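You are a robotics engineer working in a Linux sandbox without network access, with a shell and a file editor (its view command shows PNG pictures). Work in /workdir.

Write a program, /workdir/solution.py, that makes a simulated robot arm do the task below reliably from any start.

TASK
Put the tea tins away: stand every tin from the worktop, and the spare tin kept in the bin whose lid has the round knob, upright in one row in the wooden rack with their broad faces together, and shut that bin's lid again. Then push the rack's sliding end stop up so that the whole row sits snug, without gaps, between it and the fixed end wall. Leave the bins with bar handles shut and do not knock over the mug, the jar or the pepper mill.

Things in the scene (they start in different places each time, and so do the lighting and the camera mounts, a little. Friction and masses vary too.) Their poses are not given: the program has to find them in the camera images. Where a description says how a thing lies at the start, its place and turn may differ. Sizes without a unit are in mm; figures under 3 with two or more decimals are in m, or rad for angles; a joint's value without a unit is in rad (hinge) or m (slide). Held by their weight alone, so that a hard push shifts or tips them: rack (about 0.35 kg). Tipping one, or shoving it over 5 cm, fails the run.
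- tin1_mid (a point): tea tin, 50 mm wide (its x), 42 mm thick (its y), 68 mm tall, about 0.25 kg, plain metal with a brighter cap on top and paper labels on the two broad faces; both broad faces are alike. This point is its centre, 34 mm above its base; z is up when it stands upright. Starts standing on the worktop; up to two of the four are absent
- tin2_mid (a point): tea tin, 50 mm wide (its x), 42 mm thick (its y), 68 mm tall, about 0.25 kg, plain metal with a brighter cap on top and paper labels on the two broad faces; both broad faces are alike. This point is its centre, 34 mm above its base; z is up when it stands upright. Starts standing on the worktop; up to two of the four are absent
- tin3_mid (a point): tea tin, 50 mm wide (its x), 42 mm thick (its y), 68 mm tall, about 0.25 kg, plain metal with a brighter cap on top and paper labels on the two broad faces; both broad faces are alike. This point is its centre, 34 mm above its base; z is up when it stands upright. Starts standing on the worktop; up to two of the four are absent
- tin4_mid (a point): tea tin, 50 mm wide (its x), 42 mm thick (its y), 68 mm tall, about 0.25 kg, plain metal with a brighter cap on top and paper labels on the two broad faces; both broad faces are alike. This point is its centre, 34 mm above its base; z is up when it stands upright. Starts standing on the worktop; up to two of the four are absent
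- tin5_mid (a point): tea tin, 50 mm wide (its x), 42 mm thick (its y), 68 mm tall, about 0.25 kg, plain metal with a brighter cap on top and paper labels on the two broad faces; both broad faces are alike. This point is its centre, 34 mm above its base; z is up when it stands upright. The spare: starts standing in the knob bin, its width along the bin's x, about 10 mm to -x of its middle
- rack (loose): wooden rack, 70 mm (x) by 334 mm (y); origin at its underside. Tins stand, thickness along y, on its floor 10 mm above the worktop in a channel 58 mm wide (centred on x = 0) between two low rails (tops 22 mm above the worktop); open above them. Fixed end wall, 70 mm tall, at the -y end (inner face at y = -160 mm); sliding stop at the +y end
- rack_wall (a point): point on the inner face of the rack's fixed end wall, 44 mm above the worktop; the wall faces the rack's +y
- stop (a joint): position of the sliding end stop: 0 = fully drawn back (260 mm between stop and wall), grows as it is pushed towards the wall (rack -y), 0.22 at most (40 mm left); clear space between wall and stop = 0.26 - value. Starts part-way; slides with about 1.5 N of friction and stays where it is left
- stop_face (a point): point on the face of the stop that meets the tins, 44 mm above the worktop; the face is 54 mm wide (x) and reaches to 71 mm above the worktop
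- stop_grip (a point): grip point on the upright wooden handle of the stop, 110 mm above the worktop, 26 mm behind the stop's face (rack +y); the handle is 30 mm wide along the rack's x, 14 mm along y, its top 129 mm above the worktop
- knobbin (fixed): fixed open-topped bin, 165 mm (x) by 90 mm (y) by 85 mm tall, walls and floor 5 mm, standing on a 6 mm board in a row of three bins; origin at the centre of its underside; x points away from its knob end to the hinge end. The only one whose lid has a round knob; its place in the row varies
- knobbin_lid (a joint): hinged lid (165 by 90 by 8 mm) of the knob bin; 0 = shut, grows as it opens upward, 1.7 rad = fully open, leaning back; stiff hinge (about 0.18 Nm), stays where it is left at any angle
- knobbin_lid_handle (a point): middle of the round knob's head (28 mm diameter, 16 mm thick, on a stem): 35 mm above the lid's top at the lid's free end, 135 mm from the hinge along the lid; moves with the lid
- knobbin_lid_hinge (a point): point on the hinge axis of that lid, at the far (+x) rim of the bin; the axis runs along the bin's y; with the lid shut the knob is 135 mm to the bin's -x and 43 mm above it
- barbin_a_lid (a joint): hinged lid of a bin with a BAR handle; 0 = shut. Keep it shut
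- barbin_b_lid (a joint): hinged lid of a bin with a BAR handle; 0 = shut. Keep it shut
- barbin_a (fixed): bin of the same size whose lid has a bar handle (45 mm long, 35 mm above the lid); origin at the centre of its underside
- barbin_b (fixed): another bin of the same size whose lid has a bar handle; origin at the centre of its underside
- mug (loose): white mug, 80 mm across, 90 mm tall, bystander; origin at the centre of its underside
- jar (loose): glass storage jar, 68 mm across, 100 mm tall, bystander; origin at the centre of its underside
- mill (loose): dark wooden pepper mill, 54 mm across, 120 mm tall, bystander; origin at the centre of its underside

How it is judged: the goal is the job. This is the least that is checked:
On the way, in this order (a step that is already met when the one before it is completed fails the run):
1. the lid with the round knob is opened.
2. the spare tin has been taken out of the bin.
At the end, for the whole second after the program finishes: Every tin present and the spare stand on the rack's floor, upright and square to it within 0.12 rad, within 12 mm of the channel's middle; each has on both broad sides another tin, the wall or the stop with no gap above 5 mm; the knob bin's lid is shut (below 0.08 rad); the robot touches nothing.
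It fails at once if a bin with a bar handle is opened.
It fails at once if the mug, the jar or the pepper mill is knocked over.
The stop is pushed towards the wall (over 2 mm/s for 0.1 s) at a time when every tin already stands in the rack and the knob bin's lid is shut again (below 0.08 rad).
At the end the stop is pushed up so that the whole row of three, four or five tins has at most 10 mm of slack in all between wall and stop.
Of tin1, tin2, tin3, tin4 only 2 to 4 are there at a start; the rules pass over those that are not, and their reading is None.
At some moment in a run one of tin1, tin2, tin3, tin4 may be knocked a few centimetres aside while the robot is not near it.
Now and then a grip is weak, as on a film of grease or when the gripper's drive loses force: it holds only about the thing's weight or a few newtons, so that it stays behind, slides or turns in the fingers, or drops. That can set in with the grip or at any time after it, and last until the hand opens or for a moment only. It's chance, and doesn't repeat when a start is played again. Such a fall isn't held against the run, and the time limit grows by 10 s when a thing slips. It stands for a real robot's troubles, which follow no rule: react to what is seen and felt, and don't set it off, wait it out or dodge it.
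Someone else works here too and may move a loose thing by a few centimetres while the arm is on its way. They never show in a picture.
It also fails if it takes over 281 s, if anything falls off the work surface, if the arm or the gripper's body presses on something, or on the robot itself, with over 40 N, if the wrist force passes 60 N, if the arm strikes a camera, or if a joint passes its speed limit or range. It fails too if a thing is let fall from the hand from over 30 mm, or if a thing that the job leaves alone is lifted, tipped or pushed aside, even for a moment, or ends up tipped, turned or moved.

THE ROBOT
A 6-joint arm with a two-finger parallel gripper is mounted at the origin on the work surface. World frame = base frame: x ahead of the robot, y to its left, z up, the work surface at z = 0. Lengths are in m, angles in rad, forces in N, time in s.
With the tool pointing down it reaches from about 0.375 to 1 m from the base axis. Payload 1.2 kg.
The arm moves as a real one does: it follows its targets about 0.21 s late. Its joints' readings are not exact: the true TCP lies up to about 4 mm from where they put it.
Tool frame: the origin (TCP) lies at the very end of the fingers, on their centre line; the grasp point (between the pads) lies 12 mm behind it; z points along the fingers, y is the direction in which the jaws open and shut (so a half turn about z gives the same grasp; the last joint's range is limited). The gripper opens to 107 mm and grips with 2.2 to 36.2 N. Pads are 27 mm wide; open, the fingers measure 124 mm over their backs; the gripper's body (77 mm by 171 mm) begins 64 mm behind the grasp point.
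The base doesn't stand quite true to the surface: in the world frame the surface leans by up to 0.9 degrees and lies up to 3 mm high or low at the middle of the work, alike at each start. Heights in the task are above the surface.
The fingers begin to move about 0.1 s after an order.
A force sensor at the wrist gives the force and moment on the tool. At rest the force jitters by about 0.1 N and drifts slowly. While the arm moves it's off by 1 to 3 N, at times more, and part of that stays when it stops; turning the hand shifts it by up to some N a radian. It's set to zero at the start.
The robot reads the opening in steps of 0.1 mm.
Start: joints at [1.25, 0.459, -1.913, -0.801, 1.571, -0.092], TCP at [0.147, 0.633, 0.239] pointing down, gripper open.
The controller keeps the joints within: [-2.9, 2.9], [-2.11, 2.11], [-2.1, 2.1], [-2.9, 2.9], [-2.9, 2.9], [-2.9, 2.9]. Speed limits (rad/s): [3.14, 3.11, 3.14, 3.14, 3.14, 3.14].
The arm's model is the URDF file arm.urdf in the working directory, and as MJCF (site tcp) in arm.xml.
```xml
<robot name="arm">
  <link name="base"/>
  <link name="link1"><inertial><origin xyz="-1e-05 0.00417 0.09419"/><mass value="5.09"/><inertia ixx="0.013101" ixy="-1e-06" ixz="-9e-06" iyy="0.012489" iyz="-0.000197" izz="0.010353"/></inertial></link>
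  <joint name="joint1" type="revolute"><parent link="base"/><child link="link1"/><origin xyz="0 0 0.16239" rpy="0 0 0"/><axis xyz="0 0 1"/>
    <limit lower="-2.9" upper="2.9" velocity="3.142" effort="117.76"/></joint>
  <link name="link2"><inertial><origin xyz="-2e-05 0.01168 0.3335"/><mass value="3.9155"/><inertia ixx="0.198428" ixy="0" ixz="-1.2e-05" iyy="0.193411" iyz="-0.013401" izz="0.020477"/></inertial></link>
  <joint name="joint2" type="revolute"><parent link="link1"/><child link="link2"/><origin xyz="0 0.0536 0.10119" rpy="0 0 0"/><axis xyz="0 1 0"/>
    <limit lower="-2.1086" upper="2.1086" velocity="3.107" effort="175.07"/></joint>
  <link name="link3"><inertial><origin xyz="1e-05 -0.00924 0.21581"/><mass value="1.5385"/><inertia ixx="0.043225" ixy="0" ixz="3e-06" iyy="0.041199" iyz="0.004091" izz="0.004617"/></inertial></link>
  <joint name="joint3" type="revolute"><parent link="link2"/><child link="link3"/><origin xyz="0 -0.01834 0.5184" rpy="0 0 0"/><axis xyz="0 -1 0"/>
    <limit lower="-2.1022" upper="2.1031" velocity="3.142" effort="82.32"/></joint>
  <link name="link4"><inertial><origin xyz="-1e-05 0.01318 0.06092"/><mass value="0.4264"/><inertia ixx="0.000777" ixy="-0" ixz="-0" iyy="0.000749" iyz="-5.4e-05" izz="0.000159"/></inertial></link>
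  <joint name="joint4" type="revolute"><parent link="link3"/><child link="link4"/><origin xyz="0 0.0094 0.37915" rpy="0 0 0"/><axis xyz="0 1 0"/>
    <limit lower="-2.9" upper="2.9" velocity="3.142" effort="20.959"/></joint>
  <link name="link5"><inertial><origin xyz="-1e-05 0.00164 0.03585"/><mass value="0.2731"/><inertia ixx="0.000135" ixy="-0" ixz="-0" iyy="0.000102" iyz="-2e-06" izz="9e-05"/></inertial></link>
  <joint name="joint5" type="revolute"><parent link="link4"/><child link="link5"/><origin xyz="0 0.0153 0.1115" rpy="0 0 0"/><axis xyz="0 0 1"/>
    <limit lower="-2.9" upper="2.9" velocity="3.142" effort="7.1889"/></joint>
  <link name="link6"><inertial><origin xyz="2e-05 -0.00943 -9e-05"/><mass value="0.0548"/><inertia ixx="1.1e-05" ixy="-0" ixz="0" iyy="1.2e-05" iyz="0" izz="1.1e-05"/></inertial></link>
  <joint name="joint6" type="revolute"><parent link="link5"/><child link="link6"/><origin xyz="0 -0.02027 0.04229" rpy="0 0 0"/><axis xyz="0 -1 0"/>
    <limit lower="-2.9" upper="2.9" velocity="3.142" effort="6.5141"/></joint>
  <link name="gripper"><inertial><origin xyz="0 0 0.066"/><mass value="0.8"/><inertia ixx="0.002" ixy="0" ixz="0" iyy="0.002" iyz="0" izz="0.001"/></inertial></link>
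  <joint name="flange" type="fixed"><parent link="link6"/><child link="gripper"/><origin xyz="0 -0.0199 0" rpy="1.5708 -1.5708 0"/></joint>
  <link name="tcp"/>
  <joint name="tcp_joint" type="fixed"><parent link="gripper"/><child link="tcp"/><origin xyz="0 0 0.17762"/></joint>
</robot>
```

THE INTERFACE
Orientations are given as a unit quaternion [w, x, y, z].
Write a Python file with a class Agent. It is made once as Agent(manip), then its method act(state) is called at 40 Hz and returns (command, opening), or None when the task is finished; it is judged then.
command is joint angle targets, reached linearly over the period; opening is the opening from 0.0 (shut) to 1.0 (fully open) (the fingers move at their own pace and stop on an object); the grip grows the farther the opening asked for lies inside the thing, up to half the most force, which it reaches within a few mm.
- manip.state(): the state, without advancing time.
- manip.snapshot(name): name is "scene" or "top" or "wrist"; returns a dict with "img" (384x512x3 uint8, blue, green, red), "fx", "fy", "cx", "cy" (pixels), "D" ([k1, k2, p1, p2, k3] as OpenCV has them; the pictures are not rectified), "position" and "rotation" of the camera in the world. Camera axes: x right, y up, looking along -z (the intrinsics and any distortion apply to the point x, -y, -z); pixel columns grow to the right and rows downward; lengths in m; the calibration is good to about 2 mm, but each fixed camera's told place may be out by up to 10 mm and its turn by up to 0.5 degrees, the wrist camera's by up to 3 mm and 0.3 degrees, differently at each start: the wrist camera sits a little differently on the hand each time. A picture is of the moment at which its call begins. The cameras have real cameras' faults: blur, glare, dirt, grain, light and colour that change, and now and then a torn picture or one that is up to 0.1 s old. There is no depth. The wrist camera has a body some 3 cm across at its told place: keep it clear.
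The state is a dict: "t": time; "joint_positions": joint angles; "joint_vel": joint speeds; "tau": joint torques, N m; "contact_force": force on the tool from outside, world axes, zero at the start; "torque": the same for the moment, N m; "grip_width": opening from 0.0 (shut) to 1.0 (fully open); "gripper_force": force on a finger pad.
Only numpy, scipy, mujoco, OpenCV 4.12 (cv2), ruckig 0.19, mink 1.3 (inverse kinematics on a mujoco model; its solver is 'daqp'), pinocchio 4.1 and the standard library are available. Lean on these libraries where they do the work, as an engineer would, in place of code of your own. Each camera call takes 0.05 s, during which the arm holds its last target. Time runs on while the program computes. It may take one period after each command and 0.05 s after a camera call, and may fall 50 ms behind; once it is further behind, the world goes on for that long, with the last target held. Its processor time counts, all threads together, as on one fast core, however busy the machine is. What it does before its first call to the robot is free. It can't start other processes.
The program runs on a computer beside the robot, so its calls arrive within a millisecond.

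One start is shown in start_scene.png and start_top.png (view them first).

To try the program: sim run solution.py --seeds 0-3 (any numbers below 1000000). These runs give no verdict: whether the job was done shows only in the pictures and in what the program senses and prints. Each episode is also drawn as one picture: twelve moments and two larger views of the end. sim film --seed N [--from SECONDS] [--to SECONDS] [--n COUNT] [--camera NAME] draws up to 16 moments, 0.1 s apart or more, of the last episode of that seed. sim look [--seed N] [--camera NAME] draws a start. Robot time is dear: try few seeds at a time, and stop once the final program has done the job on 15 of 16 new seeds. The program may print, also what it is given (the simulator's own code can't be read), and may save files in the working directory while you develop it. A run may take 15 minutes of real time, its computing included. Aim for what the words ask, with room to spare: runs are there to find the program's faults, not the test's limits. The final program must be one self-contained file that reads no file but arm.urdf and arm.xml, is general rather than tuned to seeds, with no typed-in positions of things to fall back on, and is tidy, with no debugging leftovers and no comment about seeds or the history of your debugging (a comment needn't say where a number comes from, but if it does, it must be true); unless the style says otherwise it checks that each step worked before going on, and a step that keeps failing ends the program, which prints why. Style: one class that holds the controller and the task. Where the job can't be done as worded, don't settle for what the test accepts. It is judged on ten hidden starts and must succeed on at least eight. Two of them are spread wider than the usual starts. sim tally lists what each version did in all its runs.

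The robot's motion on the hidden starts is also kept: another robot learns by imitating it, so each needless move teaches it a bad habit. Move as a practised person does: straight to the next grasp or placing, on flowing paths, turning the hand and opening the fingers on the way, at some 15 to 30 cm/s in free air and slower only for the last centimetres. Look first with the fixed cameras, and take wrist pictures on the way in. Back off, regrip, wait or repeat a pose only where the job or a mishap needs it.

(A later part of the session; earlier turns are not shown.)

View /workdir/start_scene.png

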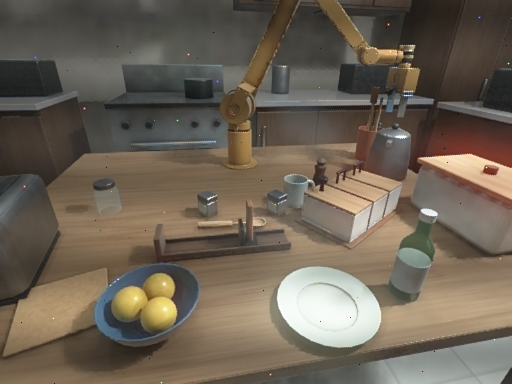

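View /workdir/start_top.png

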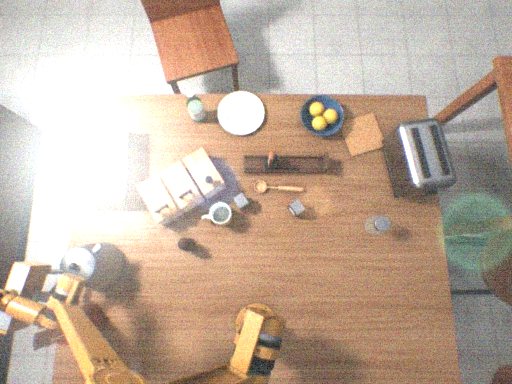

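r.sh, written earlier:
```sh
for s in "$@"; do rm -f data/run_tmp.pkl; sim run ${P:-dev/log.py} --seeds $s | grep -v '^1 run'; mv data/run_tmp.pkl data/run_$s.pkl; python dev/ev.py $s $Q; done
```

```bash
cd /workdir; wc solution.py; sed -n 1,520p solution.py
```

```bash
cd /workdir; sed -n 520,960p solution.py
```

```bash
cd /workdir; sed -n 960,1500p solution.py
```

```bash
cd /workdir; for f in dev/r.sh dev/log.py dev/show.py dev/draw.py dev/tr.py dev/ev.py dev/ed.py dev/off.py; do echo "#### $f"; cat $f; done; ls -la data | head -80; ulimit -a | grep file
```

```text
 1401  8630 70458 solution.py
import itertools
import time
from types import SimpleNamespace as Record

import cv2
import mink
import mujoco
import numpy as np
from scipy import ndimage
from scipy.optimize import linear_sum_assignment
from scipy.spatial.transform import Rotation

# ---------------------------------------------------------------- geometry

SURFACE = np.array([0.0003, 0.0, 0.004])   # worktop height = SURFACE . (1, x, y), measured by touch
TIN = (0.050, 0.042, 0.068)
BEVEL = 0.0017    # a tin's edges are rounded, so its outline shows this far inside its size
WALL_Y, RACK_FLOOR, STOP_BACK_Y, HANDLE_BEHIND, HANDLE_TOP = -0.160, 0.010, 0.100, 0.026, 0.129
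BIN_PITCH, BIN_FLOOR = 0.100, 0.011
HINGE = np.array([0.0825, 0.0, 0.091])    # in a bin's frame, which stands on the worktop
KNOB = np.array([-0.135, 0.0, 0.043])     # in the lid's frame, whose origin is the hinge
# Where the cameras search: (x range, y range).
BINS_AREA, RACK_AREA, TINS_AREA = ((0.28, 0.77), (0.05, 0.55)), ((0.40, 0.78), (-0.35, 0.14)), ((0.20, 0.70), (-0.54, 0.29))


def frame(position=(0, 0, 0), rotvec=(0, 0, 0)):
    T = np.eye(4)
    T[:3, :3] = cv2.Rodrigues(np.array(rotvec, float))[0]
    T[:3, 3] = position
    return T


def apply(T, points):
    return np.asarray(points) @ T[:3, :3].T + T[:3, 3]


def ground(x, y):
    return SURFACE @ (1.0, x, y)


def standing(x, y, yaw, height=0.0):
    """Frame of a thing that stands square on the worktop."""
    return frame((x, y, ground(x, y) + height), (SURFACE[2], -SURFACE[1], 0)) @ frame(rotvec=(0, 0, yaw))


def yaw_of(T):
    return np.arctan2(T[1, 0], T[0, 0])


def tilt_of(T):
    return np.arccos(np.clip(T[2, 2], -1, 1))


def about(point, rotvec):
    """A turn about a point."""
    return frame(point, rotvec) @ frame(-np.asarray(point, float))


def apart(a, b):
    """Distance in plan."""
    return np.linalg.norm(np.asarray(a)[..., :2] - np.asarray(b)[..., :2], axis=-1)


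def wrap(angle, period=2 * np.pi):
    return (angle + period / 2) % period - period / 2


def box(x, y, z):
    """Axis-aligned box from its three (low, high) ranges, as [low corner, high corner]."""
    return np.array([x, y, z], float).T


def box_edges(b, which):
    """Edges of a box: 't' the top four, 'b' the bottom four, 'v' the upright ones."""
    ring = [(b[i, 0], b[j, 1]) for i, j in ((0, 0), (1, 0), (1, 1), (0, 1), (0, 0))]
    edges = []
    for p, q in zip(ring, ring[1:]):
        ends = {'t': ((*p, b[1, 2]), (*q, b[1, 2])), 'b': ((*p, b[0, 2]), (*q, b[0, 2])),
                'v': ((*p, b[0, 2]), (*p, b[1, 2]))}
        edges += [ends[k] for k in which]
    return edges


def circle_edges(radius, z, centre=(0, 0)):
    ring = [(centre[0] + radius * np.cos(a), centre[1] + radius * np.sin(a), z)
            for a in np.linspace(0, 2 * np.pi, 21)]
    return list(zip(ring, ring[1:]))


def shape(boxes, *groups):
    """Wire model: solid boxes, and points along groups of (edges, spacing, weight)."""
    points, tangents, weights = [], [], []
    for edges, spacing, weight in groups:
        for a, b in np.array(edges, float):
            length = np.linalg.norm(b - a)
            n = max(1, round(length / spacing))
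            points += [a + (b - a) * (i + 0.5) / n for i in range(n)]
            tangents += [(b - a) / length] * n
            weights += [weight] * n
    return Record(boxes=boxes, points=np.array(points), tangents=np.array(tangents), weights=np.array(weights))


def resting(rotvec):
    """A tin at rest after a turn from upright: its size and model in a frame that stands under its middle."""
    T = frame(rotvec=rotvec)
    size = np.abs(T[:3, :3]) @ TIN
    T = frame((0, 0, size[2] / 2)) @ T @ frame((0, 0, -TIN[2] / 2))
    x, y = size[:2] / 2 - BEVEL
    body = box((-x, x), (-y, y), (0.003, size[2] - 0.0007))
    labels = []
    for face in (-0.020, 0.020):
        corners = apply(T, [(-0.017, face, 0.0115), (0.017, face, 0.0115), (0.017, face, 0.0415), (-0.017, face, 0.0415)])
        labels += list(zip(corners, np.roll(corners, 1, 0)))
    seam = apply(T, box_edges(box((-0.024, 0.024), (-0.020, 0.020), (0, 0.052)), 't'))
    groups = (box_edges(body, 't'), 0.009, 1.0), (box_edges(body, 'vb'), 0.016, 0.5), (labels, 0.012, 0.7), (seam, 0.016, 0.3)
    return Record(size=size, shape=shape([body - [(0, 0, 0), (0, 0, 0.0005)]], *groups), outline=shape([body], *groups[:2]),
                  top=np.array([(i * x, j * y, size[2]) for i in (-0.7, 0, 0.7) for j in (-0.7, 0, 0.7)]))


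def rack_shape():
    wall = box((-0.035, 0.035), (-0.172, WALL_Y), (0, 0.070))
    floor = box((-0.035, 0.035), (WALL_Y, 0.162), (0, RACK_FLOOR))
    rails = [box(x, (WALL_Y, 0.162), (0, 0.022)) for x in ((-0.035, -0.029), (0.029, 0.035))]
    along = lambda x, z: [((s * x, WALL_Y, z), (s * x, 0.162, z)) for s in (-1, 1)]
    ends = [((-0.035, 0.162, RACK_FLOOR), (0.035, 0.162, RACK_FLOOR))]
    return shape([wall, floor, *rails], (along(0.035, 0.022) + along(0.035, 0.0), 0.016, 1.0),
                 (along(0.029, 0.022), 0.03, 0.4), (box_edges(wall, 'tv') + ends, 0.010, 1.0))


def stop_shape():
    """Origin under the stop's face."""
    plate = box((-0.027, 0.027), (0, 0.008), (0.012, 0.071))
    handle = box((-0.015, 0.015), (HANDLE_BEHIND - 0.007, HANDLE_BEHIND + 0.007), (0.018, HANDLE_TOP))
    return shape([plate, handle], (box_edges(plate, 't') + box_edges(handle, 't'), 0.007, 1.0),
                 (box_edges(plate, 'v') + box_edges(handle, 'v'), 0.014, 1.0))


def bins_shape():
    """The row of three shut bins, about the middle one."""
    bins = [box((-0.0825, 0.0825), (y - 0.045, y + 0.045), (0.006, 0.099)) for y in (-BIN_PITCH, 0, BIN_PITCH)]
    return shape(bins, (sum((box_edges(b, 't') for b in bins), []), 0.018, 1.0),
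                 (sum((box_edges(b, 'vb') for b in bins), []), 0.035, 0.5))


def lid_shape():
    lid = box((-0.165, 0), (-0.045, 0.045), (0, 0.008))
    sides = [((-0.165, y, z), (-0.03, y, z)) for y in (-0.045, 0.045) for z in (0, 0.008)]
    end = [((-0.165, -0.045, z), (-0.165, 0.045, z)) for z in (0, 0.008)]
    return shape([lid], (sides, 0.012, 1.0), (end, 0.007, 1.0))


def finger_shape(gap):
    """Outline of the fingers as the wrist camera sees them, in the tool frame."""
    sides, tips = [], []
    for s in (-1, 1):
        pad, back = s * (gap / 2 + 0.0003), s * (gap / 2 + 0.008)
        sides += [((0.0135, back, -0.04), (0.0135, back, 0)), ((-0.0125, pad, -0.04), (-0.0125, pad, -0.001)),
                  ((-0.0125, pad, -0.001), (0.0125, pad, -0.001))]
        tips += [((0.0135, back, 0), (0.0135, s * (gap / 2 + 0.003), 0))]
    return shape([], (sides, 0.003, 1.0), (tips, 0.001, 1.0))


def assembly(parts):
    """One model from (model, pose) parts that stand square to its axes."""
    return Record(boxes=[b + T[:3, 3] for model, T in parts for b in model.boxes],
                  points=np.vstack([apply(T, model.points) for model, T in parts]),
                  tangents=np.vstack([model.tangents @ T[:3, :3].T for model, T in parts]),
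                  weights=np.hstack([model.weights for model, _ in parts]))


UPRIGHT, INVERTED = resting((0, 0, 0)), resting((np.pi, 0, 0))
ON_FACE, ON_SIDE = resting((-np.pi / 2, 0, 0)), resting(np.full(3, -2 * np.pi / 27 ** 0.5))     # cap towards +y
TIN_SHAPE, RACK_SHAPE, STOP_SHAPE = UPRIGHT.shape, rack_shape(), stop_shape()
BINS_SHAPE, LID_SHAPE = bins_shape(), lid_shape()
MUG_SHAPE = shape([], (circle_edges(0.040, 0.090) + circle_edges(0.034, 0.090), 1, 1.0))
MUG_HANDLE = shape([], ([((0.043, y, 0.068), (0.066, y, 0.068)) for y in (-0.006, 0.006)], 0.004, 1.0))
JAR_SHAPE = shape([], (circle_edges(0.032, 0.100), 1, 1.0))

# ------------------------------------------------------------------ vision

BUSY = 'busy'     # yielded between pieces of computing; a bare yield waits for the next control step
TILE = 21         # places along each side of a tile, within which the same edges are taken to show
LOG = np.log(np.arange(256, dtype=np.float32) + 12)
OPPONENT = np.array([[1 / 3, 1 / 3, 1 / 3], [1, 0, -1], [-0.5, 1, -0.5]], np.float32)


def make_view(picture, K, R, eye, blocks=None):
    """A rectified picture as log brightness and colour, with its field of edge directions."""
    colour = cv2.GaussianBlur(cv2.transform(cv2.LUT(picture, LOG), OPPONENT), (0, 0), 0.7)
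    gx, gy = (cv2.Sobel(colour, -1, i, 1 - i, scale=1 / 8) for i in (1, 0))
    add = np.ones((1, 3), np.float32)
    xx, xy, yy = (cv2.GaussianBlur(cv2.transform(a * b, add), (3, 3), 0.7)
                  for a, b in ((gx, gx), (gx, gy), (gy, gy)))
    energy = xx + yy
    floor = 4 * float(np.median(energy[::4, ::4])) + 1e-4
    edges = cv2.merge([(xx - yy) / (energy + floor), 2 * xy / (energy + floor)])
    return Record(raw=picture, colour=colour, edges=edges, floor=floor, K=K, R=R, eye=eye, blocks=blocks or [])


def halved(view):
    return make_view(cv2.pyrDown(view.raw), view.K * [[0.5], [0.5], [1]], view.R, view.eye, view.blocks)


def greyness(view):
    """0 on the wood around, 1 where the picture has no colour."""
    blue = view.colour[..., 1]
    small = cv2.resize(blue, None, fx=0.125, fy=0.125, interpolation=cv2.INTER_AREA)
    wood = cv2.resize(ndimage.percentile_filter(small, 30, 9), blue.shape[::-1])
    return np.clip((cv2.GaussianBlur(blue, (0, 0), 1) - wood) / np.maximum(-wood, 0.15), 0, 1)


def exposure_trust(view):
    """1 where the picture is well exposed, near 0 where it is washed out."""
    washed = (view.raw.min(-1) > 235).astype(np.float32)
    return np.clip(1.6 - 2 * cv2.blur(washed, (31, 31)), 0.05, 1)


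def project(view, points):
    h = (points - view.eye) @ (view.R @ view.K.T)
    return h[..., :2] / np.maximum(h[..., 2:], 1e-3)


def sample(image, pixels):
    """Bilinear look-up at pixels[..., 2]."""
    grid = pixels.astype(np.float32).reshape(-1, pixels.shape[-2], 2)
    return cv2.remap(image, grid, None, cv2.INTER_LINEAR).reshape(pixels.shape[:-1] + image.shape[2:])


def shadowed(eye, points, b):
    """Whether the box b cuts the sight line from eye to each point."""
    with np.errstate(divide='ignore', invalid='ignore'):
        low, high = ((b[0] + 3e-4) - eye) / (points - eye), ((b[1] - 3e-4) - eye) / (points - eye)
    enter, leave = np.minimum(low, high).max(-1), np.maximum(low, high).min(-1)
    return (enter < leave) & (enter < 1) & (leave > 0)


def outline(view, model, poses, blocks=()):
    """Model points in the world at each pose, their edge normals in the picture, and weights (0 if unseen)."""
    R, t = poses[:, :3, :3], poses[:, None, :3, 3]
    points = model.points @ R.transpose(0, 2, 1) + t
    pixels = project(view, points)
    step = project(view, points + 1e-3 * model.tangents @ R.transpose(0, 2, 1)) - pixels
    length = np.linalg.norm(step, axis=-1, keepdims=True) + 1e-9
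    normals = step[..., ::-1] * (1, -1) / length
    seen = ((pixels > 5) & (pixels < np.array(view.raw.shape[1::-1]) - 6)).all(-1)
    for b in model.boxes:
        seen &= ~shadowed((view.eye - t) @ R, model.points, b)
    for T, b in (*view.blocks, *blocks):
        inverse = np.linalg.inv(T)
        seen &= ~shadowed(apply(inverse, view.eye), apply(inverse, points), b)
    face_on = length[..., 0] * np.linalg.norm(points - view.eye, axis=-1) / (1e-3 * view.K[0, 0])
    return points, normals, model.weights * seen * np.clip(1.5 * face_on, 0, 1)


def match(view, model, poses, shifts, blocks=()):
    """How well the picture's edges follow the model, for every pose moved by every shift (1 at best)."""
    points, normals, weights = outline(view, model, np.array(poses), blocks)
    M = view.R @ view.K.T
    moved = (shifts @ M).astype(np.float32).T[:, :, None]
    scores = np.zeros((len(poses), len(shifts)), np.float32)
    for k, (p, n, w) in enumerate(zip(points, normals, weights)):
        use = w > 0
        if use.sum() < 6:
            continue
        h = ((p[use] - view.eye) @ M).astype(np.float32).T[:, None, :] + moved
        found = cv2.remap(view.edges, h[0] / h[2], h[1] / h[2], cv2.INTER_LINEAR)
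        want = np.stack([n[:, 0] ** 2 - n[:, 1] ** 2, 2 * n[:, 0] * n[:, 1]], 1) * w[:, None]
        total = max(w.sum(), 0.25 * model.weights.sum())
        scores[k] = found.reshape(len(shifts), -1) @ (want[use] / total).astype(np.float32).ravel()
    return scores


def square_grid(reach, step):
    ticks = np.arange(-round(reach / step), round(reach / step) + 1) * step
    return np.array([(x, y, SURFACE[1] * x + SURFACE[2] * y) for x in ticks for y in ticks])


def scan(view, model, area, yaws, step, height=0.0):
    """Scores [yaw, x, y] of a standing model over an area, worked out tile by tile (a generator)."""
    n = TILE
    tile = square_grid(step * (n // 2), step)
    xs, ys = (np.arange(low, high, n * step) + step * (n // 2) for low, high in area)
    scores = np.zeros((len(yaws), n * len(xs), n * len(ys)), np.float32)
    for (i, x), (j, y) in itertools.product(enumerate(xs), enumerate(ys)):
        part = match(view, model, [standing(x, y, yaw, height) for yaw in yaws], tile)
        scores[:, i * n:i * n + n, j * n:j * n + n] = part.reshape(-1, n, n)
        yield BUSY
    return scores


def best_match(views, model, poses, shifts, blocks=()):
    scores = np.mean([match(view, model, poses, shifts, blocks) for view in views], 0)
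    k, m = np.unravel_index(scores.argmax(), scores.shape)
    return frame(shifts[m]) @ poses[k], scores[k, m]


def refine(view, model, pose, freedom, blocks=(), widths=(2.5, 1.8, 1.3, 1.0, 0.8)):
    """Pull a model onto the nearest edges. freedom: prior spread of its own three shifts and three turns."""
    offsets = np.arange(-6, 6.1, 0.5)
    freedom = np.array(freedom, float)
    change = np.zeros(6)
    for width in widths:
        T = pose @ frame(change[:3], change[3:])
        if width == widths[0]:
            _, (normals,), (weights,) = outline(view, model, T[None], blocks)
            use = weights > 0
            if use.sum() < 6:
                return pose
            local, normals, weights = model.points[use], normals[use], weights[use]
            pixels = project(view, apply(T, local))
            across = pixels[:, None] + normals[:, None] * np.arange(-6.5, 6.6, 0.5)[:, None]
            along = normals[:, None, ::-1] * (1, -1)
            profile = np.mean([sample(view.colour, across + s * along) for s in (-2, -1, 0, 1, 2)], 0)
            energy = ((profile[:, 2:] - profile[:, :-2]) ** 2).sum(-1)
            strength = energy ** 2 / (energy.max(1, keepdims=True) + view.floor) ** 2
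            J = np.stack([((project(view, apply(T @ frame(d[:3], d[3:]), local)) - pixels) * normals).sum(1)
                          for d in 1e-4 * np.eye(6)], 1) * 1e4 * freedom
            u = np.zeros(6)
        for _ in range(4):
            pull = strength * np.exp(-0.5 * ((offsets - (J @ u)[:, None]) / width) ** 2)
            mass = pull.sum(1) + 1e-9
            w = weights * mass / (mass + 0.6)
            u = np.linalg.solve(J.T @ (J * w[:, None]) + np.eye(6), J.T @ (w * (pull @ offsets) / mass))
        change = u * freedom
    return pose @ frame(change[:3], change[3:])


def fit_score(view, model, pose, blocks=()):
    return float(match(view, model, [pose], np.zeros((1, 3)), blocks)[0, 0])


def knob_votes(view, bins):
    """For each bin: how much darker its handle's middle is than the places where a bar would end."""
    middle = [(0, 0, 0), (0.008, 0, 0), (-0.008, 0, 0), (0, 0, -0.008), (0, 0, -0.022), (0, 0, 0.008)]
    ends = [(0, s * y, z) for s in (-1, 1) for y, z in ((0.019, 0), (0.023, 0), (0.018, -0.019))]
    handles = np.array([HINGE + KNOB + (0, y, 0) for y in (-BIN_PITCH, 0, BIN_PITCH)])[:, None]
    light = [sample(view.colour, project(view, apply(bins, handles + spots)))[..., 0].mean(1) for spots in (ends, middle)]
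    return light[0] - light[1]


def mean_pose(poses):
    return standing(*np.mean([T[:2, 3] for T in poses], 0), np.mean([yaw_of(T) for T in poses]))


def raised(view, pose, rest, rise):
    """A tin's pose moved up along the sight line to its top, which keeps that top's place in the picture."""
    ray = view.eye - apply(pose, (0, 0, rest.size[2]))
    return frame(ray * rise / ray[2]) @ pose


def new_tin(pose, rest=UPRIGHT, score=1.0):
    return Record(pose=pose, rest=rest, score=score, grip=None, seen=False, lost=False)


def shown_top(view, rest, pose):
    """Those of nine points on a tin's top that a picture shows."""
    top = Record(boxes=[], points=rest.top, tangents=np.tile((1.0, 0, 0), (len(rest.top), 1)), weights=1.0)
    points, _, weights = outline(view, top, pose[None])
    return points[weights > 0]


def tin_score(view, rest, pose, blocks=()):
    """How well a wrist picture bears out a tin: its edges, and a top that shows and is grey."""
    shown = shown_top(view, rest, pose)
    if len(shown) < 5:
        return 0.0
    wood = np.percentile(view.coarse.colour[::4, ::4, 1], 25)
    grey = (np.median(sample(view.colour, project(view, shown))[:, 1]) - wood) / max(-wood, 0.15)
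    return fit_score(view, rest.shape, pose, blocks) - 0.4 * np.clip(1 - 2 * grey, 0, 1) - 0.03 * (len(rest.top) - len(shown))


def fit_leaning(view, tin):
    """Let a fallen tin tilt, in case it has come to rest against something; keeps the better fit."""
    best, top = tin.score + 0.05, (0, 0, tin.rest.size[2])
    for tilt in itertools.product(np.arange(-3, 4) * 0.15, repeat=2):
        T = tin.pose @ about(top, (*tilt, 0))
        lowest = apply(T, tin.rest.top * (1.5, 1.5, 0))[:, 2].min()
        T = raised(view, T, tin.rest, tin.pose[2, 3] - lowest)
        T, _ = best_match([view], tin.rest.shape, [T], square_grid(0.003, 0.001))
        T = refine(view, tin.rest.shape, T, (0.002, 0.002, 0.002, 0.05, 0.05, 0.08), widths=(1.8, 1.2, 0.8))
        score = tin_score(view, tin.rest, T)
        if score > best and tilt_of(T) > 0.1:
            best, found = score, T
        yield BUSY
    if best > tin.score + 0.05:
        tin.pose, tin.score = found, best - 0.05


def find_fixture(views, model, area, yaws, name):
    """Pose of a large thing as each fixed camera sees it (a generator)."""
    step, total = 0.008, 0
    for view in views:
        total = total + ndimage.maximum_filter((yield from scan(view, model, area, yaws, step)), (1, 4, 4))
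    k, i, j = np.unravel_index(total.argmax(), total.shape)
    if total[k, i, j] < 0.6:
        raise RuntimeError(f'the {name} cannot be found')
    poses = [standing(area[0][0] + i * step, area[1][0] + j * step, yaws[k] + a) for a in np.arange(-3, 4) * 0.02]
    return [refine(view, model, best_match([view], model, poses, square_grid(0.024, 0.003))[0],
                   (0.01, 0.01, 0, 0, 0, 0.05)) for view in views]


def find_loose_things(views, rack, bins, rests):
    """Mug and jar, and the tins on the worktop, by their outlines and grey tops in both fixed views (a generator)."""
    step = 0.004
    X, Y = np.meshgrid(*(np.arange(low, high, step) for low, high in TINS_AREA), indexing='ij')
    spots = np.stack([X, Y, SURFACE[0] + SURFACE[1] * X + SURFACE[2] * Y], -1)
    free = np.ones(X.shape, bool)
    for T, half in ((rack, (0.05, 0.18)), (bins, (0.1, 0.16))):
        free &= (np.abs(apply(np.linalg.inv(T), spots))[..., :2] > half).any(-1)
    greys, trusts = [], []
    for view in views:
        greys.append(greyness(view))
        trusts.append(sample(exposure_trust(view), project(view, spots + (0, 0, 0.05))))
        yield BUSY

    def evidence(model, yaws, height):
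        layers = []
        for view, grey in zip(views, greys):
            edges = (yield from scan(view, model, TINS_AREA, yaws, step))[:, :X.shape[0], :X.shape[1]]
            top = ndimage.uniform_filter(sample(grey, project(view, spots + (0, 0, height))), 7)
            layers.append([cv2.dilate(e + 0.4 * top, np.ones((3, 3))) for e in edges])
            yield BUSY
        return np.array(layers)

    def strongest(layers):
        total = sum(layer * trust for layer, trust in zip(layers, trusts)) / sum(trusts) * free
        k, i, j = np.unravel_index(total.argmax(), total.shape)
        return k, spots[i, j], total[k, i, j]

    def explain(layers, centre, radius, height):
        """A thing that is found no longer counts as a tin at another place along the same sight line."""
        for view, layer in zip(views, layers):
            ray = spots + (0, 0, TIN[2]) - view.eye
            for z in np.linspace(0.03, height, 4):
                behind = apart(view.eye + ray * (centre[2] + z - view.eye[2]) / ray[..., 2:], centre) < radius
                layer[:, behind] = np.minimum(layer[:, behind], 0.5)

    bystanders = []
    for model, radius, height in ((MUG_SHAPE, 0.040, 0.090), (JAR_SHAPE, 0.034, 0.100)):
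        _, centre, _ = strongest((yield from evidence(model, [0.0], height)))
        bystanders.append(Record(pose=standing(*centre[:2], 0), shape=model, points=model.points * (1.04, 1.04, 1),
                                 radius=radius, height=height))
        free &= apart(spots, centre) > radius + 0.018
    mug = bystanders[0]
    mug.pose, _ = best_match(views[:1], assembly([(MUG_SHAPE, frame()), (MUG_HANDLE, frame())]),
                             [mug.pose @ frame(rotvec=(0, 0, a)) for a in np.arange(48) * np.pi / 24],
                             square_grid(0.006, 0.002))
    mug.points = np.vstack([mug.points, MUG_HANDLE.points])

    yaws, layers, tins = np.arange(12) * np.pi / 12, [], []
    for rest in rests:
        layers.append((yield from evidence(rest.outline, yaws, rest.size[2])))
    layers = np.concatenate(layers, 1)
    for b in bystanders:
        explain(layers, b.pose[:3, 3], b.radius, b.height)
        yield BUSY
    while len(tins) < 3 + len(rests):
        k, centre, score = strongest(layers)
        if score < (0.66 if len(tins) >= 2 else 0.5):
            break
        tins.append(new_tin(standing(*centre[:2], yaws[k % len(yaws)]), rests[k // len(yaws)], score))
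        free &= apart(spots, centre) > 0.042
        explain(layers, centre, 0.025, TIN[2])
        yield BUSY
    return bystanders, tins


# ------------------------------------------------------------------ motion
# A hand pose is [x, y, z, yaw, tilt about x, tilt about y]; untilted, the fingers point straight down.

PERIOD, LAG, RAMP = 0.025, 0.21, 0.45
CRUISE, CLIMB, SINK, CREEP, TURN_RATE = 0.26, 0.20, 0.10, 0.035, 1.3
FULL_GAP, FINGER, PAD_HALF, BODY_ABOVE = 0.107, 0.0085, 0.0135, 0.076
BODY = box((-0.0385, 0.0385), (-0.0855, 0.0855), (-0.15, -BODY_ABOVE))
CAMERA = box((0.058, 0.096), (-0.02, 0.02), (-0.18, -0.138))
UP = np.array([0, 0, 1.0, 0, 0, 0])
PLACING_GAP = 0.004       # kept from the neighbour while a tin goes down into the rack


def hand_frame(pose):
    return frame(pose[:3], (*pose[4:], 0)) @ frame(rotvec=(0, 0, pose[3])) @ np.diag([1.0, -1, -1, 1])


def hand_pose(T, near_yaw):
    """The inverse of hand_frame."""
    swing = Rotation.align_vectors([T[:3, 2]], [(0, 0, -1)])[0].as_rotvec()
    yaw = yaw_of(frame(rotvec=-swing) @ T)
    return np.r_[T[:3, 3], near_yaw + wrap(yaw - near_yaw), swing[:2]]


def backed(pose, distance):
    """A hand pose drawn back along the fingers."""
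    return pose - np.r_[distance * hand_frame(pose)[:3, 2], 0, 0, 0]


def clearance(pose, gap, points):
    """Least distance from the fingers, the gripper's body and the camera to any of the points."""
    fingers = box((-PAD_HALF, PAD_HALF), (-gap / 2 - FINGER, gap / 2 + FINGER), (-BODY_ABOVE, 0))
    local = apply(np.linalg.inv(hand_frame(pose)), points)
    return min(np.linalg.norm(np.maximum(np.maximum(b[0] - local, local - b[1]), 0), axis=1).min()
               for b in (fingers, BODY, CAMERA))


def hand_blocks(tool, gap):
    """The parts of the hand that hide things from the wrist camera."""
    parts = [box((-0.06, 0.009), (-0.1, 0.1), (-0.085, -BODY_ABOVE))]
    for s in (-1, 1):
        parts += [box((-0.016, 0.016), sorted((s * (gap / 2 - 0.001), s * (gap / 2 + 0.011))), (-0.08, 0.002)),
                  box((-0.02, 0.018), sorted((s * (gap / 2 - 0.001), s * (gap / 2 + 0.05))), (-0.08, -0.068))]
    return [(tool, b) for b in parts]


def progress(t, duration):
    """Share of a stroke done after t: steady speed between two smooth ramps."""
    ramp = min(RAMP, duration / 2)

    def run_up(t):
        u = np.clip(t / ramp, 0, 1)
        return ramp * (u ** 3 - u ** 4 / 2) + np.maximum(t - ramp, 0)
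    return (run_up(t) - run_up(t - duration + ramp)) / (duration - ramp)
```

```text
    return (run_up(t) - run_up(t - duration + ramp)) / (duration - ramp)


def stroke_time(change, speed):
    steady = max(np.linalg.norm(change[:3]) / speed, np.abs(change[3:]).max() / TURN_RATE)
    return steady + min(RAMP, 0.2 + steady)


class Agent:
    """The controller and the task. The task is a generator that act() advances at every control step."""

    def __init__(self, manip):
        self.manip = manip
        self.model = mujoco.MjModel.from_xml_path('arm.xml')
        self.data = mujoco.MjData(self.model)
        # Within these ranges the wrist stays folded inward; near full reach the hand leans instead.
        self.model.jnt_range[2:] = [(-2.07, -0.25), (0.5, 2.86), (-2.86, -0.3), (-2.86, 2.86)]
        self.arm = mink.Configuration(self.model)
        self.reach_task = mink.FrameTask('tcp', 'site', position_cost=1.0, orientation_cost=0.03)
        self.limits = [mink.ConfigurationLimit(self.model)]
        self.rectifiers = {}
        self.camera_shift = {name: np.zeros(3) for name in ('top', 'scene', 'wrist')}

        self.state, self.now = None, 0.0
        self.joints, self.fold = None, None
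        self.origin, self.strokes = None, []
        self.gap = self.next_gap = FULL_GAP
        self.clear_above = 0.0    # the fingers take up next_gap once the TCP is above this height
        self.gripped = None       # width of what the fingers should be holding
        self.held = None          # pose of the held tin in the tool frame
        self.as_gripped = None    # the same when it was gripped, or last seen to have slid

        self.bins = self.bin = self.votes = self.lid_plan = self.rack = self.first_top_view = None
        self.stop_y, self.lid_angle = 0.0, 0.0
        self.bystanders = []
        self.tins = []            # still to be put away
        self.row = []             # put away: poses in the rack's frame, from the wall on
        self.broken_at = None     # first place in the row where the last picture missed its tin
        self.task = self.put_tins_away()

    def act(self, state):
        self.state = state
        self.now += np.clip(state['t'] - self.now, PERIOD, 0.1) if self.time_left() else state['t'] - self.now
        try:
            if self.gripped and self.width() < self.gripped - 0.005:
                self.gripped = None
                self.task.throw(InterruptedError('it slipped from the fingers'))
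            else:
                deadline = time.process_time() + 0.014
                while next(self.task) is BUSY and time.process_time() < deadline:
                    pass
        except StopIteration:
            return None
        except RuntimeError as why:
            print(f'Giving up: {why}.')
            return None
        if self.tool()[2, 3] > self.clear_above:
            self.gap, self.clear_above = self.next_gap, 0.0
        return self.joint_targets(), float(np.clip(self.gap / FULL_GAP, 0, 1))

    # ---- the task

    def put_tins_away(self):
        yield from self.calibrate_wrist_camera()
        yield from self.survey()
        yield from self.swing_lid(shut=False)
        self.tins.append(new_tin(self.bin @ frame((-0.010, 0, BIN_FLOOR))))
        yield from self.fill_rack(until=lambda: self.row)
        yield from self.swing_lid(shut=True)
        for _ in range(4):
            yield from self.fill_rack(until=lambda: not self.tins)
            if (yield from self.push_stop()):
                print(f'Done: {len(self.row)} tins stand snug in the rack and the lid is shut.')
                return
        raise RuntimeError('the row will not close up')

    def fill_rack(self, until):
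        """Bring tins into the row one by one, from wherever they stand or end up on the way."""
        for _ in range(16):
            for tin in [t for t in self.tins if t.lost]:
                yield from self.recover(tin)
            for tin in sorted(self.tins, key=lambda t: self.in_rack_frame(t.pose)[1, 3]):
                if tin.rest is UPRIGHT and self.join_row(tin.pose):
                    self.forget(tin)
            if until():
                return
            yield from self.make_room()
            tin = self.next_tin()
            try:
                if not (yield from self.pick(tin)):
                    tin.lost = True
                elif tin.rest is not UPRIGHT or tin.grip.crosswise:
                    yield from self.set_down(tin)
                else:
                    yield from self.place(tin)
            except InterruptedError:
                print(f'A tin slipped from the fingers at {self.now:.1f} s.')
                self.halt()
                self.let_go(tin, tin.grip.width + 0.02)
        raise RuntimeError('the tins keep failing to go into the rack')

    def forget(self, tin):
        self.tins = [t for t in self.tins if t is not tin]

    # ---- the controller: the hand's path is a sum of overlapping strokes

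    def tool(self, joints=None):
        self.data.qpos[:] = self.state['joint_positions'] if joints is None else joints
        mujoco.mj_kinematics(self.model, self.data)
        T = frame(self.data.site_xpos[0])
        T[:3, :3] = self.data.site_xmat[0].reshape(3, 3)
        return T

    def width(self):
        return self.state['grip_width'] * FULL_GAP

    def solve(self, pose, joints, steps):
        self.arm.update(joints)
        self.reach_task.set_target(mink.SE3.from_matrix(hand_frame(pose)))
        for _ in range(steps):
            velocity = mink.solve_ik(self.arm, [self.reach_task], 1.0, 'daqp', damping=1e-6, limits=self.limits)
            self.arm.integrate_inplace(velocity, 1.0)
        return self.arm.q.copy()

    def solve_afresh(self, pose):
        bearing = np.arctan2(pose[1], pose[0]) - 0.1
        guess = [bearing, 0.9, -1.3, 2.5, -np.pi / 2, np.clip(bearing - pose[3] - np.pi, -2.8, 2.8)]
        return self.solve(pose, np.array(guess), 10)

    def reachable(self, pose):
        """Whether the arm can take the pose exactly, with its wrist well above the worktop."""
        error = np.abs(self.tool(self.solve_afresh(pose)) - hand_frame(pose))
        return error[:3, :3].max() < 0.01 and error[:3, 3].max() < 0.001 and self.data.body('link4').xpos[2] > 0.19

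    def joint_targets(self):
        if self.origin is None:
            self.joints = self.state['joint_positions'] if self.joints is None else self.joints
            return self.joints
        self.origin = self.origin + sum(s.path(1.0) for s in self.strokes if s.start + s.duration <= self.now)
        self.strokes = [s for s in self.strokes if s.start + s.duration > self.now]
        self.joints = self.solve(self.pose_at(self.now), self.joints, 2)
        if self.fold and self.now < self.fold.start + self.fold.duration:
            return self.joints + self.fold.path(progress(self.now - self.fold.start, self.fold.duration))
        self.fold = None
        return self.joints

    def pose_at(self, t):
        return self.origin + sum(s.path(progress(min(t - s.start, s.duration), s.duration)) for s in self.strokes)

    def goal(self):
        return self.pose_at(np.inf)

    def time_left(self):
        return max([0.0] + [s.start + s.duration - self.now for s in self.strokes + [self.fold] if s])

    def add_stroke(self, path, duration, delay=0.0):
        self.strokes.append(Record(path=path, duration=duration, start=self.now + max(delay, 0.0)))

    def shift(self, change, speed, overlap=np.inf):
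        """Add a straight stroke, beginning `overlap` before the planned motion ends (at once by default)."""
        self.add_stroke(lambda u: change * u, stroke_time(change, speed), self.time_left() - overlap)

    def move(self, pose, speed, overlap=np.inf):
        self.shift(pose - self.goal(), speed, overlap)

    def halt(self):
        """Drop the planned motion."""
        self.origin, self.strokes = self.pose_at(self.now), []

    def pause(self, duration):
        end = self.now + duration
        while self.now < end:
            yield

    def arrive(self, settle=LAG):
        yield from self.pause(self.time_left() + settle)

    def press(self, direction, limit, settle=LAG):
        """Finish the planned motion, unless the force along `direction` grows by `limit`; True if it does."""
        end = self.now + self.time_left() + settle
        free = self.state['contact_force'] @ direction
        while self.now < end:
            yield
            force = self.state['contact_force'] @ direction
            if force - free > limit:
                self.halt()
                self.origin[:3] = self.tool()[:3, 3]
                return True
        return False

    def fold_wrist(self, pose):
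        """Swing to a first pose while folding the wrist inward, which the near side of the worktop needs."""
        start = self.joints
        self.origin, self.joints = pose, self.solve_afresh(pose)
        offset, arch = start - self.joints, np.array([0, -0.2, 0, 0, 0, 0])
        self.fold = Record(start=self.now, duration=3.6, path=lambda u: offset * (1 - u) + arch * np.sin(np.pi * u))

    def travel(self, pose, below=0.0, lowest=0.085):
        """Rise, cross and sink to a pose in one arch, over all that stands on the way."""
        start = self.goal()
        across = (pose - start) * (1 - UP)
        shares = np.linspace(0, 1, 41)
        track = start[:2] + shares[:, None] * across[:2]
        needed = np.full(len(shares), lowest)
        for centre, radius, top in self.skyline(below):
            near = apart(track, centre) < radius + 0.05
            needed[near] = np.maximum(needed[near], top + 0.014)
        needed[-1] = min(needed[-1], pose[2])
        peak = max(needed.max(), start[2], pose[2])
        up, down = UP * (peak - start[2]), UP * (pose[2] - peak)
        t_up, t_across, t_down = stroke_time(up, CLIMB), stroke_time(across, CRUISE), stroke_time(down, CLIMB)
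        t = np.linspace(0, t_across, 60)
        done = progress(t, t_across)
        under_way = done * max(np.linalg.norm(across[:2]), 0.05 * np.abs(across[3:]).max()) > 0.001
        floor = np.where(under_way, np.interp(done, shares, needed), 0) - 0.003
        wait = max(self.time_left() - RAMP, 0.0)
        early = np.linspace(0, RAMP, 10)
        planned = [self.pose_at(self.now + wait + e)[2] for e in early]
        delays = np.arange(0, t_up + t_across, 0.05)
        cross = next((d for d in delays
                      if (np.interp(t + d, early, planned) + up[2] * progress(t + d, t_up) >= floor).all()), t_up)
        sink = next((d for d in delays
                     if d >= t_across - t_down and (peak + down[2] * progress(t - d, t_down) >= floor).all()), t_across)
        for change, duration, delay in ((up, t_up, 0), (across, t_across, cross), (down, t_down, cross + sink)):
            if np.abs(change).max() > 1e-4:
                self.add_stroke(lambda u, change=change: change * u, duration, wait + delay)

    def skyline(self, below):
        """What the fingertips, with a load hanging `below` them, must pass over: (centre, radius, height)."""
        things = [(b.pose[:3, 3], b.radius + 0.03, b.height) for b in self.bystanders]
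        things += [(tin.pose[:3, 3], 0.06, tin.pose[2, 3] + TIN[2]) for tin in self.tins]
        things += [(apply(self.rack, (0, y, 0)), 0.05, RACK_FLOOR + TIN[2]) for y in np.linspace(-0.16, 0.16, 7)]
        things += [(apply(self.rack, (0, self.stop_y + HANDLE_BEHIND, 0)), 0.02, HANDLE_TOP)]
        things += [(self.bins[:3, 3], 0.22, 0.142)]
        if self.lid_angle > 0.1:
            edge = apply(self.lid_frame(self.lid_angle), [(-0.165, y, 0) for y in (-0.035, 0, 0.035)])
            knob = apply(self.lid_frame(self.lid_angle), KNOB)
            things += [(p, 0.015, p[2]) for p in edge] + [(p, 0.06, p[2] - BODY_ABOVE - below) for p in edge]
            things += [(knob, 0.0, knob[2] + 0.014)]
        return [(centre, radius, top + below) for centre, radius, top in things]

    def obstacles(self, but):
        """Points on everything known to stand about, but one tin."""
        handles = np.array([HINGE + KNOB + (0, y + k * BIN_PITCH, 0.008)
                            for k in (-1, 0, 1) for y in np.linspace(-0.027, 0.027, 5)])
        points = [apply(self.rack, self.rack_model().points), apply(self.bins, BINS_SHAPE.points),
                  apply(self.bins, handles)]
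        points += [apply(b.pose, b.points) for b in self.bystanders]
        points += [apply(tin.pose, tin.rest.outline.points * (1.08, 1.08, 1)) for tin in self.tins if tin is not but]
        points = np.vstack(points)
        return np.vstack([points, points * (1, 1, 0.6)])

    def set_gap(self, gap):
        self.gap = self.next_gap = gap

    def grip(self, width):
        """Close on a thing of the given width; True if that is what the fingers found."""
        self.set_gap(width - 0.010)
        yield from self.pause(0.2)
        for _ in range(40):
            before = self.width()
            yield from self.pause(0.04)
            if abs(self.width() - before) < 3e-4:
                break
        if -0.003 < self.width() - width < 0.005:
            self.gripped = width
        return self.gripped is not None

    def release(self, gap):
        self.gripped = None
        self.set_gap(gap)
        yield from self.pause(0.24)

    def home_in(self, observe, aim):
        """Take wrist pictures on the way in and steer by them, until two in a row agree close to the goal."""
        while self.time_left() > 1.15 or self.time_left() > 0.7 and apart(self.tool()[:3, 3], self.goal()) > 0.07:
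            yield
        seen = misses = 0
        for _ in range(16):
            found = yield from observe(self.look('wrist'))
            seen, misses = (seen + 1, 0) if found else (0, misses + (self.time_left() == 0))
            if misses >= 3:
                break
            if found:
                change = aim() - self.goal()
                small = np.linalg.norm(change[:2]) < 0.0025 and abs(change[2]) < 0.008 and np.abs(change[3:]).max() < 0.05
                if not small:
                    self.shift(change, 0.15)
                elif seen >= 2 and self.time_left() < RAMP:
                    return True
            yield from self.pause(np.clip(self.time_left() - RAMP - 0.05, 0.05, 0.15))
        return False

    # ---- looking about

    def look(self, name, count=1):
        state = self.manip.state()
        shots = [self.manip.snapshot(name) for _ in range(count)]
        shot, tool = shots[0], self.tool(state['joint_positions'])
        K = np.array([[shot['fx'], 0, shot['cx']], [0, shot['fy'], shot['cy']], [0, 0, 1]])
        if name not in self.rectifiers:
            self.rectifiers[name] = cv2.initUndistortRectifyMap(
                K, np.array(shot['D'], float), None, K, shot['img'].shape[1::-1], cv2.CV_16SC2)
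        picture = np.median([s['img'] for s in shots], 0).astype(np.uint8) if count > 1 else shot['img']
        picture = cv2.remap(picture, *self.rectifiers[name], cv2.INTER_LINEAR, borderMode=cv2.BORDER_REPLICATE)
        R = Rotation.from_quat(shot['rotation'], scalar_first=True).as_matrix() * (1, -1, -1)
        if name != 'wrist':
            return make_view(picture, K, R, shot['position'] + self.camera_shift[name])
        view = make_view(picture, K, R, shot['position'] + tool[:3, :3] @ self.camera_shift[name],
                         hand_blocks(tool, state['grip_width'] * FULL_GAP))
        view.tool, view.coarse = tool, halved(view)
        return view

    def calibrate_wrist_camera(self):
        """Find where the camera sits on the hand, from where it sees the fingers."""
        fingers, found = finger_shape(self.width()), []
        shifts = np.array(list(itertools.product(np.arange(-0.005, 0.0051, 0.0008), repeat=3)))
        for _ in range(3):
            view = self.look('wrist')
            view.blocks.clear()
            T, _ = best_match([view], fingers, [view.tool], shifts)
            T = refine(view, fingers, T, (0.003, 0.003, 0.003, 0, 0, 0), widths=(1.2, 1.0, 0.8))
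            found.append((np.linalg.inv(view.tool) @ T)[:3, 3])
            yield
        self.camera_shift['wrist'] = -np.median(found, 0)

    def survey(self):
        """First look, with the fixed cameras. The arm sets off as soon as the knob is found."""
        views = [self.look(name, 3) for name in ('top', 'scene')]
        seen = yield from find_fixture(views, BINS_SHAPE, BINS_AREA, np.arange(-0.5, 1.3, 0.05), 'bins')
        self.bins = mean_pose(seen)
        self.votes = sum(knob_votes(view, T) for view, T in zip(views, seen))
        self.choose_bin()
        self.fold_wrist(self.knob_pose(0.0) + 0.10 * UP)
        seen = yield from find_fixture(views, RACK_SHAPE, RACK_AREA, np.arange(-0.6, 0.61, 0.05), 'rack')
        self.rack = mean_pose(seen)
        ys = np.arange(-0.12, STOP_BACK_Y + 0.004, 0.002)
        scores = sum(match(view, STOP_SHAPE, [T], ys[:, None] * T[:3, 1])[0] for view, T in zip(views, seen))
        self.stop_y = ys[scores.argmax()]
        for name, view, T in zip(('top', 'scene'), views, seen):
            self.camera_shift[name] = self.rack[:3, 3] - T[:3, 3]
            view.eye = view.eye + self.camera_shift[name]
        self.first_top_view = views[0]
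        self.bystanders, self.tins = yield from find_loose_things(views, self.rack, self.bins, [UPRIGHT])
        if len(self.tins) < 2:
            raise RuntimeError('fewer than two tins can be found on the worktop')

    # ---- the lid

    def choose_bin(self):
        self.bin = self.bins @ frame((0, (self.votes.argmax() - 1) * BIN_PITCH, 0))

    def lid_frame(self, angle):
        return self.bin @ frame(HINGE, (0, angle, 0))

    def knob_pose(self, angle, lean=None):
        """Hand pose that holds the knob, jaws along the hinge so that the knob can turn between the pads."""
        if lean is None:
            widest, full_lean = self.lid_limits()
            lean = full_lean * angle / widest
        return backed(np.r_[apply(self.lid_frame(angle), KNOB), yaw_of(self.bin) - np.pi, -lean * self.bin[:2, 1]], -0.017)

    def lid_limits(self):
        """Widest opening, and the hand's lean there, that the arm reaches with the fingers clear of the lid."""
        if self.lid_plan is None:
            for lean in np.arange(0.2, 0.58, 0.04):
                self.lid_plan = min(1.67, 2.04 - lean), lean
                if self.reachable(backed(self.knob_pose(*self.lid_plan), 0.02)):
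                    break
        return self.lid_plan

    def see_bins(self, view):
        poses = [self.bins @ frame(rotvec=(0, 0, a)) for a in np.arange(-2, 3) * 0.02]
        T, _ = best_match([view.coarse], BINS_SHAPE, poses, square_grid(0.024, 0.002))
        yield BUSY
        T = refine(view, BINS_SHAPE, T, (0.005, 0.005, 0, 0, 0, 0.03))
        if fit_score(view.coarse, BINS_SHAPE, T) < 0.35:
            return False
        self.bins, chosen = T, self.votes.argmax()
        self.votes[chosen] += knob_votes(view, T)[chosen]
        if self.votes.argmax() != chosen:
            self.lid_plan = None
        self.choose_bin()
        return True

    def see_lid(self, view):
        """Check the lid's angle, about where it is thought to be: the open bin's rim looks like a shut lid."""
        angles = np.arange(max(self.lid_angle - 0.35, -0.01), min(self.lid_angle + 0.35, 1.71), 0.005)
        scores = match(view.coarse, LID_SHAPE, [self.lid_frame(a) for a in angles],
                       np.array([-0.001, 0, 0.001])[:, None] * self.bin[:3, 1]).max(1)
        yield BUSY
        k = (scores - 0.2 * np.abs(angles - self.lid_angle)).argmax()
        if scores[k] > 0.35 and abs(angles[k] - self.lid_angle) > 0.04:
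            self.lid_angle = max(angles[k], 0.0)
        return scores[k] > 0.35

    def swing_lid(self, shut):
        for _ in range(5):
            def gate():
                return backed(self.knob_pose(self.lid_angle), 0.045)

            self.next_gap = 0.05
            if not self.fold and np.linalg.norm((gate() - self.goal())[:3]) > 0.03:
                self.travel(backed(gate(), 0.03))
            self.move(gate(), SINK, RAMP)
            if not (yield from self.home_in(self.see_bins if self.lid_angle == 0 else self.see_lid, gate)):
                continue
            start, end = self.lid_angle, 0.0 if shut else self.lid_limits()[0]
            self.move(self.knob_pose(start), SINK, RAMP)
            try:
                if not (yield from self.press(UP[:3], 8.0, 0.1)) and (yield from self.grip(0.028)):
                    yield from self.turn_lid(start, end)
            except InterruptedError:
                print(f'The knob slipped from the fingers at {self.now:.1f} s.')
                self.halt()
            yield from self.release(0.05)
            view = self.look('wrist')
            self.move(backed(self.goal(), 0.045), CLIMB)
            yield from self.see_lid(view)
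            if self.lid_angle < 0.04 if shut else self.lid_angle > end - 0.07:
                return
        raise RuntimeError('the lid will not ' + ('shut' if shut else 'open'))

    def turn_lid(self, start, end):
        first = self.knob_pose(start)
        self.add_stroke(lambda u: self.knob_pose(start + u * (end - start)) - first, abs(end - start) / 1.0 + RAMP)
        while self.time_left() > 0.3:
            self.lid_angle = start + (end - start) * progress(self.now - self.strokes[-1].start - LAG,
                                                              self.strokes[-1].duration)
            yield
        yield from self.press(UP[:3], 10.0, 0.15)
        self.lid_angle = end

    # ---- taking a tin

    def in_bin(self, point):
        return self.lid_angle > 0.3 and (np.abs(apply(np.linalg.inv(self.bin), point))[:2] < (0.075, 0.04)).all()

    def support(self, point):
        """Height above the worktop of what a tin at this place would stand on."""
        if self.in_bin(point):
```

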